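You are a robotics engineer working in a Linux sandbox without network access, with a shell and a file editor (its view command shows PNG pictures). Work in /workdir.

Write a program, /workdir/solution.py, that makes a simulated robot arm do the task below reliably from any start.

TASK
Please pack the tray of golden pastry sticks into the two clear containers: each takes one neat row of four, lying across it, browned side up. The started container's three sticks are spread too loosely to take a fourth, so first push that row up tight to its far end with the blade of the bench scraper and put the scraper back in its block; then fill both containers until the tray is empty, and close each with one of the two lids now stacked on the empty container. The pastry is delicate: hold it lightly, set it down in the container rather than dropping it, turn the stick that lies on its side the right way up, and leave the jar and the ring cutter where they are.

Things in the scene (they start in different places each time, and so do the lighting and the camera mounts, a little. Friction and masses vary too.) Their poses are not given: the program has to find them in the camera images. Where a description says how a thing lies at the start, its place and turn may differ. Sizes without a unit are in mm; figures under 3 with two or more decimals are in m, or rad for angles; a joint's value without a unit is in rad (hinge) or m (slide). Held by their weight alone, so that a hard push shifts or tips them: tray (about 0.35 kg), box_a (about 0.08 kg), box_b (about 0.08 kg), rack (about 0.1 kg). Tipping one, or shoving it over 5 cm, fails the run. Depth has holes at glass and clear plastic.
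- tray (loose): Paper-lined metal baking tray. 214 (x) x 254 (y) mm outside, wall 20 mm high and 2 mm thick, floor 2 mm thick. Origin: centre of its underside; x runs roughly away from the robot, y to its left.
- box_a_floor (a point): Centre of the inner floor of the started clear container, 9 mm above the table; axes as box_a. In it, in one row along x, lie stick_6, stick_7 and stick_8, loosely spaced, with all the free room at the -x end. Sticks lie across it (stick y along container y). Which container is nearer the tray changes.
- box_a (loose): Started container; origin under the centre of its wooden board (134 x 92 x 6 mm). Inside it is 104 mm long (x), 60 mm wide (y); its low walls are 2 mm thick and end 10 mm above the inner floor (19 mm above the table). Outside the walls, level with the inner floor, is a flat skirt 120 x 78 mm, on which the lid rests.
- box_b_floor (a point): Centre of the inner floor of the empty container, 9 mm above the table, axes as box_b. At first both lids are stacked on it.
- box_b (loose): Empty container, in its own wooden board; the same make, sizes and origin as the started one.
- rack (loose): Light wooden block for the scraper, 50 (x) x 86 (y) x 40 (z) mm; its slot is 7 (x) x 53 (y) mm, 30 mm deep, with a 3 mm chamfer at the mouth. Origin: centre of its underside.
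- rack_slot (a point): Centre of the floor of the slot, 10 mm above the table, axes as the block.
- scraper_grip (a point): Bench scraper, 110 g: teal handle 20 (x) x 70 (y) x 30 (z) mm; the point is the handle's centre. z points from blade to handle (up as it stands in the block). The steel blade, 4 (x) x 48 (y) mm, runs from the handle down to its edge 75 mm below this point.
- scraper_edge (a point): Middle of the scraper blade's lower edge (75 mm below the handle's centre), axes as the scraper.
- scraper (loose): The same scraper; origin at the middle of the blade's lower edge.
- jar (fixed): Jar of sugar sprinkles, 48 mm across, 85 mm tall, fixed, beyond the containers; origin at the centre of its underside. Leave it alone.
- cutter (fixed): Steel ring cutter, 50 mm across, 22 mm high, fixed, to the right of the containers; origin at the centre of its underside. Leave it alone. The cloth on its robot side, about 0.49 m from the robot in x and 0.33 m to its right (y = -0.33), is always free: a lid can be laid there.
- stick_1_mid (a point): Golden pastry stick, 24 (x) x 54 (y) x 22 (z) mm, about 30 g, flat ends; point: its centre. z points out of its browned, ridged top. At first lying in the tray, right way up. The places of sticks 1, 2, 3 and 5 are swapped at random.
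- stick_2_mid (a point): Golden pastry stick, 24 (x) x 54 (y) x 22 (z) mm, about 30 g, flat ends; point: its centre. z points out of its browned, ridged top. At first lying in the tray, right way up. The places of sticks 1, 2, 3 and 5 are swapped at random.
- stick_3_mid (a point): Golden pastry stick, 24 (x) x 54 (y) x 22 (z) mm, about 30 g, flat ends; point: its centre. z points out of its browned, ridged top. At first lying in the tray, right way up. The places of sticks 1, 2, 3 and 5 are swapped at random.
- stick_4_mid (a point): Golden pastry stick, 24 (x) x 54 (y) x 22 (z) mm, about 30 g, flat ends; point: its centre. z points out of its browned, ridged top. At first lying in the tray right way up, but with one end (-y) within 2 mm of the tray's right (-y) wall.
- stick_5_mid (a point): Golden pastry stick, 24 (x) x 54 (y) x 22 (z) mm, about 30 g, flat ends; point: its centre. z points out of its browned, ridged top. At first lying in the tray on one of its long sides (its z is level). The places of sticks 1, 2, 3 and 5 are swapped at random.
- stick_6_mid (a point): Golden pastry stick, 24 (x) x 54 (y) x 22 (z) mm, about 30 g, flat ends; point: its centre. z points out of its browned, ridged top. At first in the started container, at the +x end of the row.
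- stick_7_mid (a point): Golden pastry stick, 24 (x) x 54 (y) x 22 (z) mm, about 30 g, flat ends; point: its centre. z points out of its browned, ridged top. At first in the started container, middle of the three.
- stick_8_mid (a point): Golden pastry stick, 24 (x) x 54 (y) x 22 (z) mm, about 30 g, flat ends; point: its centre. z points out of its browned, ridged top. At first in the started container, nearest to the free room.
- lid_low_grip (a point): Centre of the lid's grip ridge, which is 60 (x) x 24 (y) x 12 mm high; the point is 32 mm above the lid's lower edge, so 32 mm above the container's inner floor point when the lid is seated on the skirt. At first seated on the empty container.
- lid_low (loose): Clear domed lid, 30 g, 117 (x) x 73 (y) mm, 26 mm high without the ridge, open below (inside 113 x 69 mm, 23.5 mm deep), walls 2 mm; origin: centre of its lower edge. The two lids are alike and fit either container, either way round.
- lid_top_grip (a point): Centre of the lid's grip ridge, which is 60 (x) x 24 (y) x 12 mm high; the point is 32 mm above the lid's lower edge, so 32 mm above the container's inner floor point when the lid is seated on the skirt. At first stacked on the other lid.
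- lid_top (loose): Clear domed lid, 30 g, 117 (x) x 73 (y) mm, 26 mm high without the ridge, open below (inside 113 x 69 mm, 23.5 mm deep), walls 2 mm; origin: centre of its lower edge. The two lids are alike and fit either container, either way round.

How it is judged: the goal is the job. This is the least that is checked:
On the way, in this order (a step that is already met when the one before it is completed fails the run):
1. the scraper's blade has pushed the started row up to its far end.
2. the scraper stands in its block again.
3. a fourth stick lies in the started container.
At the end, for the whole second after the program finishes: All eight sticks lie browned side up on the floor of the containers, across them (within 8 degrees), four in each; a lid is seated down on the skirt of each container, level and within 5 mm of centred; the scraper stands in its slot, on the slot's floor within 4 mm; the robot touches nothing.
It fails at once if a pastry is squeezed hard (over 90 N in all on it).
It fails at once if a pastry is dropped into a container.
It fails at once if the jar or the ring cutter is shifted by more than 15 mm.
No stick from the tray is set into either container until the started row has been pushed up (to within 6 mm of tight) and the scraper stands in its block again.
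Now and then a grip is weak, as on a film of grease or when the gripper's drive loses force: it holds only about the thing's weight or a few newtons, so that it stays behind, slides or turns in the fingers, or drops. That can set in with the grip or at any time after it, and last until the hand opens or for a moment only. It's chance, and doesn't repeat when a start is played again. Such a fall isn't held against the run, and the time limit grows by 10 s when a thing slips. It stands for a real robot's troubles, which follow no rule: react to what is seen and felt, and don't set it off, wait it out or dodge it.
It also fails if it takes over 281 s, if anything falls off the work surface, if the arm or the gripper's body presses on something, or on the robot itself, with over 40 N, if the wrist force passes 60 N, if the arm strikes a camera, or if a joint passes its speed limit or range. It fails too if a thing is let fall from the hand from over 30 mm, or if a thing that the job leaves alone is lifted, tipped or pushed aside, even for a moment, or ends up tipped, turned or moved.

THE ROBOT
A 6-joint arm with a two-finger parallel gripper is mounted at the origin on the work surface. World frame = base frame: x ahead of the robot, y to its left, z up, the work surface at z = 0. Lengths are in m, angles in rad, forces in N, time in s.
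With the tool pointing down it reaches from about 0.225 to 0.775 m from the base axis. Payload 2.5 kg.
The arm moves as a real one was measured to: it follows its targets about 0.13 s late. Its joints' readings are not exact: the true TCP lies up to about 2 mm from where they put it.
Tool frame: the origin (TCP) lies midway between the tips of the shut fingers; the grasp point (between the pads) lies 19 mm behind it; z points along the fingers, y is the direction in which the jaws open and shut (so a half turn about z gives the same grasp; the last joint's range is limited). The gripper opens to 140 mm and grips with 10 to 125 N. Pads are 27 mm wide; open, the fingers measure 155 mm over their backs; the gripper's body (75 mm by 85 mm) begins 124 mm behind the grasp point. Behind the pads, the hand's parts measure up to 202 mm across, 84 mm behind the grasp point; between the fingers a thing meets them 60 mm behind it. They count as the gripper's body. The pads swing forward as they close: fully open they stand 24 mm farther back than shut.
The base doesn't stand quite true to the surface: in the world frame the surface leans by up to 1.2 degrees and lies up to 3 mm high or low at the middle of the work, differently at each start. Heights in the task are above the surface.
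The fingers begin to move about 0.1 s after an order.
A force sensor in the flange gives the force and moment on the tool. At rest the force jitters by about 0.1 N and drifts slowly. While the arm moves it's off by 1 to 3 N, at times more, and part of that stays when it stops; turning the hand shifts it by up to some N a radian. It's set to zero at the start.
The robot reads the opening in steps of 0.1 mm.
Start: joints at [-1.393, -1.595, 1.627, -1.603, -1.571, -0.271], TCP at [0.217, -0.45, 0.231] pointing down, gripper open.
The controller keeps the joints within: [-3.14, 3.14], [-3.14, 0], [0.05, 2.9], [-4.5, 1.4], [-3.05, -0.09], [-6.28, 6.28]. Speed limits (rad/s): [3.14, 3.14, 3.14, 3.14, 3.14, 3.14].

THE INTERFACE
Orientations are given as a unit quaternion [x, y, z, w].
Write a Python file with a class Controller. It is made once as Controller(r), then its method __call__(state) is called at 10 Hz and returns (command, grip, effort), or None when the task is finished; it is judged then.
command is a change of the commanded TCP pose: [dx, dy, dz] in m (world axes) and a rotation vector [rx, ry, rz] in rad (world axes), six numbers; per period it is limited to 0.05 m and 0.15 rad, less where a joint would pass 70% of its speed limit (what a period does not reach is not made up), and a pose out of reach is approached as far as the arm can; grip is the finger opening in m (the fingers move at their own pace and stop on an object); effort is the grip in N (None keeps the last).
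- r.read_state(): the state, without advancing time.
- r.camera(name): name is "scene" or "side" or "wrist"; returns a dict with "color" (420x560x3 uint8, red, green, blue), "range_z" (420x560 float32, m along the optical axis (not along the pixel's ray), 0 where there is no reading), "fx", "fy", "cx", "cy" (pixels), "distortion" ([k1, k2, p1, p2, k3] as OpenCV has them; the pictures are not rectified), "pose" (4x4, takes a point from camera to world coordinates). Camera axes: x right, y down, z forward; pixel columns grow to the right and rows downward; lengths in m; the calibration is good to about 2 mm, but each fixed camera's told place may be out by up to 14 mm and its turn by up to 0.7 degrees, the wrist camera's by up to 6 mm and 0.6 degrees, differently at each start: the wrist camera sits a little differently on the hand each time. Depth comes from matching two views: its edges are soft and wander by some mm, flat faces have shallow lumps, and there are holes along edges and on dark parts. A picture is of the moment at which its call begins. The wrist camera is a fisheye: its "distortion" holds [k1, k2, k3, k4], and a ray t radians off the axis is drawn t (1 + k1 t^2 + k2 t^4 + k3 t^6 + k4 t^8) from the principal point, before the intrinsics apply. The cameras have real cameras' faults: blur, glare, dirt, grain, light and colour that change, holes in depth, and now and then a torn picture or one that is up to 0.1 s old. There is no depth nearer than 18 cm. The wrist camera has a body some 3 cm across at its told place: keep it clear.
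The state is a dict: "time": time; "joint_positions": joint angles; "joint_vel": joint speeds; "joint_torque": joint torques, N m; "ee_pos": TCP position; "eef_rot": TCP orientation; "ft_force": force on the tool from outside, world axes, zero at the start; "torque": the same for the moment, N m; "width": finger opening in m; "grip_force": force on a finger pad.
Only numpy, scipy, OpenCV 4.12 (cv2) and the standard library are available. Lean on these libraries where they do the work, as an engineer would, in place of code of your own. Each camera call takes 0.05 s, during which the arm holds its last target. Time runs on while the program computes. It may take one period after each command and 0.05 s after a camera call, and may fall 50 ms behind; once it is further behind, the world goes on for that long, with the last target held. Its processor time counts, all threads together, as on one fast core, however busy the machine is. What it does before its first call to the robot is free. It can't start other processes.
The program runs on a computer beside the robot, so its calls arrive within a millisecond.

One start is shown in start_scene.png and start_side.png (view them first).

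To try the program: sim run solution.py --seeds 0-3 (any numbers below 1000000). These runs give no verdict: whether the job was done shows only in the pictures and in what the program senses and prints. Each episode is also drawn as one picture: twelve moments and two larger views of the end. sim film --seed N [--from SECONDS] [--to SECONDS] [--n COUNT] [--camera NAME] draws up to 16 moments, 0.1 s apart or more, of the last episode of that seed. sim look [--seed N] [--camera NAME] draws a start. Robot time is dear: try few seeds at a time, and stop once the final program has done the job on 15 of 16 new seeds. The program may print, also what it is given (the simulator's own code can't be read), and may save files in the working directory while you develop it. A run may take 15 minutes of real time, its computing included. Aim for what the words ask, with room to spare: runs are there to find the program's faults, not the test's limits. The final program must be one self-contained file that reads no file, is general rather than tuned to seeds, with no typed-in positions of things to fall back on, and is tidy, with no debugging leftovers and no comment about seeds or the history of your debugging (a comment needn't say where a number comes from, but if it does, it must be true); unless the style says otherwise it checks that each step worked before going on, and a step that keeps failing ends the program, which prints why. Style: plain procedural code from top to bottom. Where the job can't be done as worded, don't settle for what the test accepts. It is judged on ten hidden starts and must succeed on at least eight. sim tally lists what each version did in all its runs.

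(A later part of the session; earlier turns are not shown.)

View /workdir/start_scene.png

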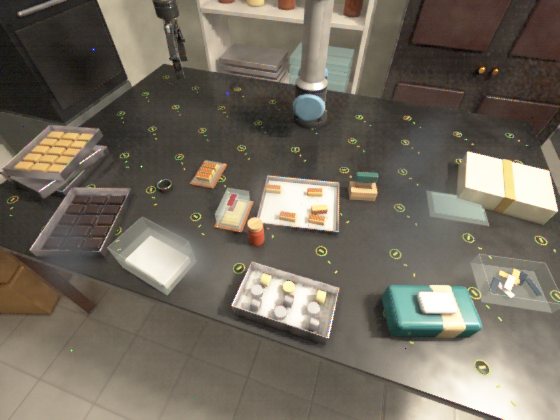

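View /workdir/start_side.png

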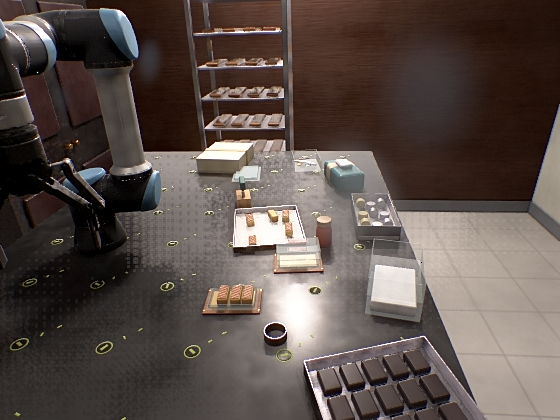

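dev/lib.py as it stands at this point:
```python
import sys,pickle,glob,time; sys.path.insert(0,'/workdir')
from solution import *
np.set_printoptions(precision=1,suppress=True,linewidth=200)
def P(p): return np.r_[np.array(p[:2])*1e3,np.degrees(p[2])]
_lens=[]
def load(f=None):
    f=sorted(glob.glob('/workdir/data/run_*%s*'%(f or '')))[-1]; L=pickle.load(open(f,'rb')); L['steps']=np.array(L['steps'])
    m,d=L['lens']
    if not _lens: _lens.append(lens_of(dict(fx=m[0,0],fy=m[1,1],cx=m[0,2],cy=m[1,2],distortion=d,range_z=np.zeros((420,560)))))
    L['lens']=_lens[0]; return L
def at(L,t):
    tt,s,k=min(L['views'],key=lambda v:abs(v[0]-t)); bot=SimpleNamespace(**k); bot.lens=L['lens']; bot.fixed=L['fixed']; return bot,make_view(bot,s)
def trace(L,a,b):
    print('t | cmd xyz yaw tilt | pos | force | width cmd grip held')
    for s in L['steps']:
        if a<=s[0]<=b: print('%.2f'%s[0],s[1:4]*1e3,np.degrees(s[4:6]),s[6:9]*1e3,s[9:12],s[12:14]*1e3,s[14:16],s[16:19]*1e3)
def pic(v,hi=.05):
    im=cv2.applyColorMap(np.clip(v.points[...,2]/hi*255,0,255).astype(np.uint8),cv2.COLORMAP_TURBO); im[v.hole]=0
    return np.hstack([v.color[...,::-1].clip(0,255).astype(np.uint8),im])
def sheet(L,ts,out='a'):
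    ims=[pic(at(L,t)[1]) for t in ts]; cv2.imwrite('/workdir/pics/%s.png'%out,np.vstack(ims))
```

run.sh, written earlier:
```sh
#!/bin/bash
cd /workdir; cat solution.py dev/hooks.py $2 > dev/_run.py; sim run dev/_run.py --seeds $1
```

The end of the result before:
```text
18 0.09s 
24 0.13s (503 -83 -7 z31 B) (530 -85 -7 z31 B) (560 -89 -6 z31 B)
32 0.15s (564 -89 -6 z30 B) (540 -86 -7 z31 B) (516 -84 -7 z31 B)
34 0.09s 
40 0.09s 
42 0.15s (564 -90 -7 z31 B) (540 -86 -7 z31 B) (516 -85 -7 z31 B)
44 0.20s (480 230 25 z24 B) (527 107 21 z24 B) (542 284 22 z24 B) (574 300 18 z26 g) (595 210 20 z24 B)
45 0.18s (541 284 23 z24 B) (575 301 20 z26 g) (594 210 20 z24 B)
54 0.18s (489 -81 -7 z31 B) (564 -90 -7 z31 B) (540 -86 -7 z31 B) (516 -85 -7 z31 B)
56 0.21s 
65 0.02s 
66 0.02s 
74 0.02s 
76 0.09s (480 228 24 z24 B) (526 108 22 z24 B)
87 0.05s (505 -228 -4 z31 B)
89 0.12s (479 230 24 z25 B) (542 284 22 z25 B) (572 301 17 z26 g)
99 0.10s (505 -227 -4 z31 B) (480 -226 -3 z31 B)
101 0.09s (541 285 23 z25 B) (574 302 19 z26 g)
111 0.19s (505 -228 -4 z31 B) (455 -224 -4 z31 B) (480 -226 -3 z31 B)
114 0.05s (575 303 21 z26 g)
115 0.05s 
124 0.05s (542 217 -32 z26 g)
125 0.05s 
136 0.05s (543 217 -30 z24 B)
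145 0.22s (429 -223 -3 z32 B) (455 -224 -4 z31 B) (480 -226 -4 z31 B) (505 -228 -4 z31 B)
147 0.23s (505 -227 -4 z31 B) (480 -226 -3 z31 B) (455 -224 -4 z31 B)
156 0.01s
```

```bash
cd /workdir; cat > dev/inject_base.py <<'E'

_C2 = Controller
class Controller(_C2):
    def __init__(s, r):
        _C2.__init__(s, r); s.rng = np.random.default_rng(int(abs(r.camera('scene')['pose'][0, 3]) * 1e7) + SALT); s.grip = None; s.left = dict(BUDGET); s.count = 0; s.at = None
    def __call__(s, st):
        out = _C2.__call__(s, st); b = s.bot
        if out is None: return out
        if b.held is not None and b.grip is not s.grip:
            s.grip = b.grip; s.count = 0; s.at = None
            kind = 'scraper' if b.held is b.scraper else 'lid' if b.held.size == LID else 'stick'
            if s.left[kind] > 0 and s.rng.random() < PROB[kind]:
                s.left[kind] -= 1; s.at = s.rng.integers(*WHEN[kind]); s.kind = kind
        s.count += 1
        if s.at is not None and b.held is not None and s.at <= s.count < s.at + 3:
            if s.count == s.at: _say('### DROP', s.kind, position(b) * 1e3)
            return out[0], b.grip.span + 0.005, out[2]
        return out
E
(echo "SALT=0;BUDGET=dict(scraper=0,lid=1,stick=2);PROB=dict(scraper=0,lid=.45,stick=.45);WHEN=dict(lid=(4,20),stick=(5,22))"; cat dev/inject_base.py) > dev/inj1.py; time dev/run.sh 10-13 dev/inj1.py
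```

```text
seed 10: ran (170.98 s, 4.68 s of it while the program computed)
  peaks (forces smoothed over 0.04 s; joint_speed as a share of its limit): {'wrist_N': 19.09, 'joint_speed': 0.48}
  printed:
    /workdir/data/run_1799226548_4776177.pkl
      14.8   felt -6.8
      14.8 survey fix [ 2.5 -2.8 -6. ] tray [488.9 169.1  -9.4] rack [507.2 450.6 -12.1] [array([ 425.6, -169.8,    4.5]), array([ 631.5, -147.6,   -2.2])] 7
      17.6 rack [506.1 450.3 -12.1] scraper [506.2 449.9 -12.2] 100.9
      22.3   picked [506.  450.   73.   77.9   0. ] w 19.1 f 22.8
      25.2 box [ 425.6 -169.3    4.7] row (1.3 -1.9 0) (8.0 -0.0 0) (14.4 -1.0 1) loose 4
      29.0   felt +0.6
      32.6 box [ 426.6 -169.     4.8] row (-0.2 -1.0 -0) (0.0 -0.2 -1) (-0.1 -1.1 -1) loose 4
      35.4 rack [506.1 450.3 -12. ] scraper [506.2 449.9 -12.2] 100.9
      39.6   felt +1.0
      41.4 rack [506.1 450.1 -12.2] scraper [507.  450.5 -12.3] 100.8
      44.2 box [ 426.3 -169.6    4.6] row (-0.6 -0.1 -0) (-0.2 0.1 -0) (-0.2 -0.7 -0) loose 4
      47.5 stick [545.5 126.6 -11.3] 24.4 0.00 True
      50.8   picked [543.5 127.   12.9 -11.3   0. ] w 53.3 f 10.6
      55.6   felt +0.9
      57.2 box [ 426.3 -169.5    4.7] row (-0.5 -0.3 -0) (-0.1 -0.0 -0) (-0.1 -0.6 -0) (3.3 -0.9 -0) loose 4
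      58.9 lid [ 630.7 -147.3   -2.3] 73.6 0.007
      62.0   picked [ 630.7 -147.3   64.6   -2.3    0. ] w 23.1 f 15.1
      63.4 ### DROP lid [ 426.3 -169.5   66.1]
    64 s, closing the started container: it slipped out of the fingers
      65.0 lid [ 428.8 -170.8    5.1] 47.9 0.008
      66.5 lid [ 630.7 -147.4   -2.4] 47.6 0.003
      69.6   picked [ 630.7 -147.4   38.6   -2.4    0. ] w 22.9 f 15.3
      73.1   felt +1.3
      74.8 lid [ 489.9 -330.5   -0.2] 39.0 0.005
      76.3 box [ 629.9 -148.    -2.3] row  loose 4
      78.1 stick [426.8  80.1  -8.4] 24.6 0.01 True
      82.5   picked [426.8  80.1  15.4  81.6   0. ] w 23.4 f 10.1
      87.8   felt +0.1
      90.5 box [ 629.9 -148.1   -2.2] row (-0.1 -1.2 -1) loose 3
      92.5 stick [565.9 219.2  -1.6] 24.5 0.00 True
      95.7   picked [563.9 219.2  13.   -1.6   0. ] w 53.3 f 10.5
     100.9   felt +0.4
     102.7 box [ 629.9 -148.1   -2.4] row (-0.3 -1.2 -0) (1.4 -0.5 0) loose 2
     104.7 stick [520.2 225.8  -9.3] 24.5 0.01 True
     107.9   picked [518.2 226.2  13.   -9.3   0. ] w 53.3 f 10.6
     113.2   felt +0.3
     115.0 box [ 629.9 -148.2   -2.3] row (-0.2 -1.0 -0) (1.5 -0.4 1) (2.5 -0.5 0) loose 1
     117.1 stick [442.8 214.1   4.1] 26.6 0.01 False
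     118.3 side 4 0.93
     124.5   picked [442.8 214.1  15.6   4.1  45. ] w 53.3 f 10.1
     129.0   felt +1.8
     131.3 stick [491.6 168.9 -30.7] 24.4 0.01 True
     134.5   picked [489.8 169.9  13.  -30.7   0. ] w 53.5 f 10.1
     135.7 ### DROP stick [561.1 -51.8  61.9]
    136 s, packing a stick: it slipped out of the fingers
     137.2 box [ 629.9 -148.7   -1.5] row (-0.2 -1.0 -0) (1.4 -0.5 0) (2.5 -0.4 -0) loose 1
     138.6 stick [596.9 -45.4 -15. ] 22.1 0.00 False
     141.9   picked [595.  -44.9  10.7 -15.    0. ] w 53.5 f 10.2
     142.4 ### DROP stick [585.5 -25.4  58.7]
    143 s, packing a stick: it slipped out of the fingers
     144.6 box [ 629.9 -148.8   -1.5] row (-0.2 -0.9 -0) (1.4 -0.3 0) (2.4 -0.3 -0) loose 1
     148.9 stick [541.2 -27.8 -16.3] 22.3 0.01 True
     152.2   picked [539.3 -27.2  10.8 -16.3   0. ] w 53.3 f 10.6
     156.7   felt +0.3
     158.4 box [ 629.8 -148.7   -1.5] row (-0.2 -1.0 -0) (1.4 -0.3 0) (2.4 -0.4 -0) (3.4 -0.4 -0) loose 0
     160.1 lid [ 489.9 -330.5    0. ] 38.9 0.006
     163.3   picked [ 489.9 -330.5   29.9    0.     0. ] w 23.1 f 15.2
     167.7   felt +0.8
     169.5 lid [ 629.9 -149.3   -1.5] 47.6 0.004
    Both containers are packed and closed after 169 s.
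    real 303 render 82 views 37
seed 11: ran (78.81 s, 1.91 s of it while the program computed)
  peaks (forces smoothed over 0.04 s; joint_speed as a share of its limit): {'wrist_N': 8.88, 'joint_speed': 0.38}
  printed:
    /workdir/data/run_1799226548_4775971.pkl
      14.9   felt -7.7
      14.9 survey fix [-1.6 -4.1 -5.4] tray [591.4 190.4  -0.1] rack [534.1 459.4   6. ] [array([477. , -86.8,  -5.1]), array([ 620.7, -317.6,   -0.5])] 8
      17.9 rack [534.4 460.    5.9] scraper [534.4 458.9   5.9] 100.8
      22.6   picked [534.5 458.9  73.   95.9   0. ] w 19.1 f 22.7
      25.4 box [476.8 -87.   -5.1] row (4.1 -0.0 1) (7.1 0.1 -1) (10.5 0.3 -1) loose 5
      29.2   felt +0.8
      32.7 box [477.7 -87.   -5.3] row (-0.4 -0.1 0) (-1.1 0.1 1) (-0.6 0.6 0) loose 5
      35.3 rack [534.5 459.6   6. ] scraper [534.4 458.9   5.9] 100.8
      39.6   felt +0.8
      41.5 rack [534.3 459.8   5.8] scraper [538.1 458.7   5.8] 100.8
      44.3 box [477.7 -87.3  -5.3] row (-0.6 0.2 -0) (-1.4 0.3 3) (-0.3 0.3 1) loose 5
      46.2 stick [641.1 160.5   4.4] 24.2 0.01 True
      49.5   picked [639.2 160.3  12.7   4.4   0. ] w 53.3 f 10.7
      54.4   felt +0.5
      55.9 box [477.5 -87.2  -5.2] row (-0.7 0.0 -0) (-1.2 0.3 4) (-0.7 0.4 2) (2.7 -0.2 -1) loose 4
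      57.8 lid [ 620.4 -317.4   -0. ] 73.6 0.003
      61.0   picked [ 620.4 -317.4   64.6   -0.     0. ] w 23.1 f 15.1
      61.1 ### DROP lid [ 620.4 -317.4   76.7]
    62 s, closing the started container: it slipped out of the fingers
      63.7 lid [ 589.2 -287.3   13.2] 62.8 0.479
      64.7 lid [ 589.2 -287.    13.6] 63.1 0.506
      66.6   felt +7.7
    67 s, closing the started container: the fingers came down on something
      67.6 lid [ 589.  -286.9   14.3] 63.0 0.507
      68.3 lid [ 589.  -287.    13.6] 63.1 0.510
      70.2   felt +7.7
    70 s, closing the started container: the fingers came down on something
      71.2 lid [ 588.5 -287.    13.5] 63.0 0.507
      71.9 lid [ 588.9 -287.    14.2] 63.0 0.512
      73.8   felt +7.7
    74 s, closing the started container: the fingers came down on something
      74.8 lid [ 588.6 -286.9   13.4] 63.0 0.493
      75.6 lid [ 588.8 -286.9   13.6] 63.1 0.499
      77.5   felt +7.7
    78 s, closing the started container: the fingers came down on something
    Stopped after 78 s: closing the started container keeps failing: the fingers came down on something.
    real 162 render 60 views 23
seed 12: ran (180.7 s, 4.65 s of it while the program computed)
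  peaks (forces smoothed over 0.04 s; joint_speed as a share of its limit): {'wrist_N': 28.69, 'joint_speed': 0.68}
  printed:
    /workdir/data/run_1799226548_4781950.pkl
      16.4   felt -13.4
      16.4 survey fix [-1.4  0.8  1.6] tray [604.3 140.8 -27.1] rack [554.9 430.5  -0.8] [array([ 455.9, -113.2,   -5.1]), array([ 619.8, -126. ,    1.6])] 8
      19.3 rack [554.6 430.   -1.2] scraper [554.8 429.7  -1. ] 100.7
      23.9   picked [554.6 429.7  73.   88.8   0. ] w 19.1 f 22.8
      26.6 box [ 455.5 -113.4   -5.2] row (3.8 -0.5 1) (7.3 0.2 0) (12.9 0.9 -1) loose 5
      30.4   felt +0.6
      34.0 box [ 456.5 -113.6   -5.2] row (-0.3 -0.3 0) (0.0 0.5 -0) (0.1 1.0 -0) loose 5
      36.6 rack [554.9 430.2  -1.2] scraper [554.8 429.7  -1. ] 100.7
      40.9   felt +0.8
      42.6 rack [554.6 430.2  -1. ] scraper [555.2 429.   -1.1] 100.7
      45.4 box [ 456.7 -114.    -5.3] row (-0.3 -0.3 0) (-0.3 0.5 -0) (-0.1 0.8 -0) loose 5
      47.4 stick [638.6  93.3 -28.3] 23.9 0.01 True
      50.7   picked [636.9  94.3  12.5 -28.3   0. ] w 53.3 f 10.5
      55.6   felt +0.4
      57.2 box [ 456.6 -113.9   -5.3] row (-0.4 -0.3 -0) (-0.3 0.4 -0) (-0.2 0.9 -0) (2.6 -0.4 0) loose 4
      58.7 lid [ 619.9 -125.8    0.7] 73.5 0.019
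      61.9   picked [ 619.9 -125.8   64.5    0.7    0. ] w 23.1 f 15.0
      63.1 ### DROP lid [ 456.5 -113.8   66.4]
    64 s, closing the started container: it slipped out of the fingers
      64.7 lid [ 459.2 -115.5   -4.8] 47.9 0.021
      65.9 lid [ 619.9 -125.7    0.5] 47.5 0.016
      69.1   picked [ 619.9 -125.7   38.5    0.5    0. ] w 22.9 f 15.2
      72.6   felt +1.2
      74.3 lid [ 487.8 -330.4    0.3] 38.9 0.017
      75.7 box [ 618.9 -126.7    0.6] row  loose 4
      77.7 stick [508.   77.7 -29. ] 24.4 0.01 True
      81.9   picked [508.   77.7  15.1  61.    0. ] w 23.4 f 9.9
      87.0   felt -0.0
      89.7 box [ 619.1 -126.8    0.5] row (0.2 -0.2 -1) loose 3
      91.8 stick [693.8 168.5 -32.2] 24.0 0.01 True
      95.0   picked [692.1 169.6  12.5 -32.2   0. ] w 53.3 f 10.5
      96.2 ### DROP stick [662.3  29.9 116.6]
    97 s, packing a stick: it slipped out of the fingers
      98.2 box [ 619.  -127.7   -0.2] row (0.1 0.6 -0) loose 3
      99.7 stick [655.8 -50.6 -27.2] 22.0 0.01 True
     103.4   picked [649.6 -47.4  10.5 -27.2   0. ] w 53.3 f 10.5
     107.2   felt +0.3
     108.9 stick [620.1  88.8 -27.1] 24.0 0.01 True
     112.2   picked [618.3  89.7  12.5 -27.1   0. ] w 53.3 f 10.5
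     112.5 ### DROP stick [618.3  89.7  56.2]
    113 s, packing a stick: it slipped out of the fingers
     114.8 box [ 618.9 -127.7   -0.2] row (0.0 0.7 -0) loose 3
     117.9 stick [619.3  87.2 -26.9] 24.1 0.00 True
     121.1   picked [617.5  88.1  12.6 -26.9   0. ] w 53.3 f 10.4
     126.7   felt +0.1
     128.5 box [ 618.9 -127.7   -0.2] row (0.0 0.7 -0) (1.3 -0.1 0) loose 2
     130.5 stick [655.2 185.7 -20.7] 24.0 0.00 True
     133.7   picked [653.3 186.4  12.6 -20.7   0. ] w 53.3 f 10.5
     139.6   felt +0.1
     141.4 box [ 618.8 -127.7   -0.1] row (-0.1 0.6 -0) (1.1 -0.3 0) (2.0 -0.1 0) loose 1
     143.5 stick [584.2 184.9 -29.2] 26.1 0.02 False
     144.8 side -29 0.90
     150.8   picked [584.2 184.9  15.1 -29.2  45. ] w 53.3 f 10.5
     156.1   felt +0.3
     158.4 stick [607.9 139.2 -15.7] 24.0 0.01 True
     161.6   picked [606.  139.7  12.6 -15.7   0. ] w 53.3 f 10.4
     166.7   felt +0.1
     168.4 box [ 618.9 -127.8   -0.1] row (-0.0 0.7 -0) (1.2 -0.2 0) (2.0 -0.0 0) (3.1 -0.2 1) loose 0
     169.9 lid [ 487.8 -330.4    0.5] 38.8 0.022
     173.1   picked [ 487.8 -330.4   29.8    0.5    0. ] w 22.9 f 15.2
     177.5   felt +0.8
     179.2 lid [ 619.  -128.    -0.4] 47.5 0.012
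    Both containers are packed and closed after 179 s.
    real 286 render 82 views 36
seed 13: ran (186.83 s, 5.38 s of it while the program computed)
  peaks (forces smoothed over 0.04 s; joint_speed as a share of its limit): {'wrist_N': 11.61, 'joint_speed': 0.69}
  printed:
    /workdir/data/run_1799226548_4779697.pkl
      16.1   felt -12.7
      16.1 survey fix [-3.4 -1.9  0.2] tray [532.8 225.5  -1.2] rack [535.2 460.9   0.9] [array([ 557.2, -292.9,   -6.8]), array([589.9,  14.4,   4. ])] 7
      19.1 rack [535.6 462.1   0.6] scraper [535.3 462.3   0.5] 100.7
      23.7   picked [535.6 462.3  73.   90.6   0. ] w 19.1 f 22.8
      27.3 box [ 556.8 -292.5   -6.8] row (3.5 0.1 -1) (7.7 -0.0 -0) (11.4 0.4 -0) loose 4
      31.3   felt +0.2
      34.8 box [ 557.8 -292.6   -6.9] row (-0.2 0.3 -0) (-0.1 0.1 -0) (-0.0 0.5 -0) loose 4
      38.1 rack [535.5 462.4   0.5] scraper [535.3 462.3   0.5] 100.7
      42.5   felt +0.7
      44.3 rack [535.5 463.1   0.7] scraper [535.9 461.6   0.3] 100.8
      47.7 box [ 557.6 -293.1   -6.8] row (-0.4 0.3 -0) (-0.3 0.3 -0) (-0.2 0.4 -0) loose 4
      51.7 stick [582.8 191.7   3.9] 24.3 0.00 True
      54.9   picked [580.8 191.6  12.8   3.9   0. ] w 53.3 f 10.6
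      60.7   felt +0.6
      62.4 box [ 557.8 -293.1   -6.9] row (-0.2 0.4 -0) (-0.1 0.3 -0) (-0.1 0.4 -0) (3.1 -1.0 0) loose 4
      64.2 lid [590.3  14.7   3.9] 73.7 0.003
      67.3   picked [590.3  14.7  64.7   3.9   0. ] w 23.1 f 15.0
      68.5 ### DROP lid [ 563.7 -243.3   95.6]
    69 s, closing the started container: it slipped out of the fingers
      70.0 lid [ 556.8 -295.1   -7.2] 47.7 0.004
      71.6 lid [590.1  14.6   4. ] 47.7 0.006
      74.8   picked [590.1  14.6  38.7   4.    0. ] w 22.9 f 15.2
      78.8   felt +1.5
      80.5 lid [ 477.7 -410.4   -0.3] 39.1 0.008
      82.5 box [590.5  14.6   4.4] row  loose 4
      84.0 stick [482.6 128.   -0.5] 24.4 0.01 True
      88.2   picked [482.6 128.   15.2  89.5   0. ] w 23.4 f 10.0
      92.9   felt +0.0
      95.5 box [590.7  14.4   4.3] row (0.1 -0.3 -0) loose 3
      97.3 stick [560.  284.1   1.7] 24.4 0.00 True
     100.6   picked [558.  284.1  12.9   1.7   0. ] w 53.3 f 10.7
     101.4 ### DROP stick [577.9 158.9  61.8]
    102 s, packing a stick: it slipped out of the fingers
     103.1 box [590.7  14.2   4.1] row (0.1 -0.0 -0) loose 3
     104.2 stick [592.  78.   2.] 34.7 0.60 True
    107 s, packing a stick: the fingers did not close on it as they should
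     108.5 box [590.5  -1.2   3.3] row (-0.2 1.8 -0) loose 3
     109.7 stick [592.  68.  -2.] 32.2 0.40 True
    113 s, packing a stick: the fingers did not close on it as they should
     114.1 box [590.5  -7.9   2. ] row (-0.1 2.5 -0) loose 3
     115.2 stick [591.6  67.    2.9] 22.1 0.00 True
     119.6   picked [591.6  67.   12.9  92.9   0. ] w 23.4 f 10.0
     122.7   felt +0.5
     125.4 stick [562.7 197.4  -1.4] 24.3 0.01 True
     128.7   picked [560.7 197.4  12.9  -1.4   0. ] w 53.3 f 10.7
     133.4   felt +0.3
     135.3 box [590.4  -7.8   1.9] row (-0.2 2.6 0) (1.3 -0.6 -0) loose 2
     137.2 stick [600.6 291.    3.6] 24.3 0.01 True
     140.4   picked [598.6 290.8  12.9   3.6   0. ] w 53.3 f 10.5
     145.5   felt +0.3
     147.1 box [590.3  -7.9   1.9] row (-0.2 2.6 0) (1.3 -0.4 -0) (2.3 -0.3 -0) loose 1
     148.9 stick [481.5 257.2   3.3] 26.5 0.01 False
     150.2 side 3 0.83
     156.4   picked [481.5 257.2  15.5   3.3  45. ] w 53.3 f 10.2
     161.5   felt +1.6
     163.9 stick [536.1 225.7  -0.2] 24.4 0.02 True
     167.1   picked [534.1 225.7  13.   -0.2   0. ] w 53.3 f 10.5
     171.9   felt +0.2
     173.4 box [590.5  -7.7   2. ] row (-0.1 2.6 -0) (1.4 -0.4 -0) (2.1 -0.6 -0) (3.3 -0.5 -0) loose 0
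     175.6 lid [ 477.8 -410.4   -0.3] 39.1 0.010
     178.7   picked [ 477.8 -410.4   30.1   -0.3    0. ] w 22.9 f 15.2
     183.6   felt +0.9
     185.3 lid [590.8  -8.1   2.4] 47.7 0.004
    Both containers are packed and closed after 185 s.
    real 314 render 83 views 38
seed 10 drawn, picture: /workdir/pics/film_14_10.png
seed 11 drawn, picture: /workdir/pics/film_14_11.png
seed 12 drawn, picture: /workdir/pics/film_14_12.png
seed 13 drawn, picture: /workdir/pics/film_14_13.png
4 run

real	5m22.828s
user	0m0.053s
sys	0m0.012s
```

```bash
cd /workdir/dev; python3 -c "
from lib import *
def crop(L,t):
    b,v=at(L,t); p=pic(v,.07); a=np.hstack([p[40:240,170:390],p[40:240,730:950]]); return cv2.resize(a,None,fx=2,fy=2,interpolation=cv2.INTER_CUBIC)
A=load('4775971');B=load('4779697');C=load('4776177')
cv2.imwrite('../pics/a.png',np.vstack([np.hstack([crop(A,64.7),crop(A,56)]),np.hstack([crop(B,104.2),crop(B,109.7)]),np.hstack([crop(C,138.6),crop(C,65)])]))
trace(B,105.8,107.2)"
```

View /workdir/pics/a.png

```text
t | cmd xyz yaw tilt | pos | force | width cmd grip held
105.84 [590.   77.9  28.9] [2. 0.] [590.   77.9  31.9] [ 1.8 -1.9 -0.1] [67.9 68. ] [0. 0.] [ -2.5 -17.4  48.8]
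105.94 [590.   77.9  27.5] [2. 0.] [590.   77.9  30.5] [ 1.  -1.8 -0.4] [67.9 68. ] [0. 0.] [ -0.6 -20.9  69.3]
106.04 [590.   77.9  26.1] [2. 0.] [590.   77.9  29.1] [ 1.4 -2.3  0.6] [67.9 68. ] [0. 0.] [  4.3 -15.8  56.6]
106.14 [590.   77.9  24.7] [2. 0.] [590.   77.9  27.7] [ 1.2 -2.3  0.8] [67.9 68. ] [0. 0.] [  0.2 -16.9  66.8]
106.24 [590.   77.9  23.3] [2. 0.] [590.   77.9  26.3] [ 1.4 -2.5  0.1] [67.9 68. ] [0. 0.] [ -8.2 -12.8  63.6]
106.34 [590.   77.9  23.3] [2. 0.] [590.   77.9  24.9] [ 1.8 -1.9  0.4] [67.9 68. ] [0. 0.] [ -7.4 -15.4  47.6]
106.44 [590.   77.9  23.3] [2. 0.] [590.   77.9  23.7] [ 1.8 -2.   0.4] [67.9 60. ] [0. 0.] [-1.4 -4.3 55. ]
106.54 [590.   77.9  23.3] [2. 0.] [590.   77.9  23.4] [ 1.6 -2.1  0.6] [67.9 52. ] [0. 0.] [-1.6  1.2 59.6]
106.64 [590.   77.9  23.3] [2. 0.] [590.   77.9  23.3] [ 1.7 -1.9  0.9] [60. 44.] [0. 0.] [-7.2  5.2 46.4]
106.74 [590.   77.9  23.3] [2. 0.] [590.   77.9  23.3] [ 1.6 -1.8  0.7] [52. 36.] [0. 0.] [-9.1  5.5 55.9]
106.84 [590.   77.9  23.3] [2. 0.] [590.1  78.   23.4] [ 1.7 -1.6  3.4] [44.3 36. ] [5.2 0. ] [56.5 42.3 55.4]
106.94 [590.   77.9  23.3] [2. 0.] [590.2  78.   23.6] [ 1.4 -1.6  4.1] [43.7 36. ] [8. 0.] [110.8  94.1  63.7]
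107.04 [590.   77.9  23.3] [2. 0.] [590.2  78.   23.6] [ 1.3 -1.5  4.4] [43.5 68. ] [8.1 0. ] [129.4 118.4  55.7]
107.14 [590.   77.9  23.3] [2. 0.] [590.2  78.   23.6] [ 1.3 -1.7  4.2] [43.5 68. ] [8.1 0. ] [133.5 103.7  56.2]
```

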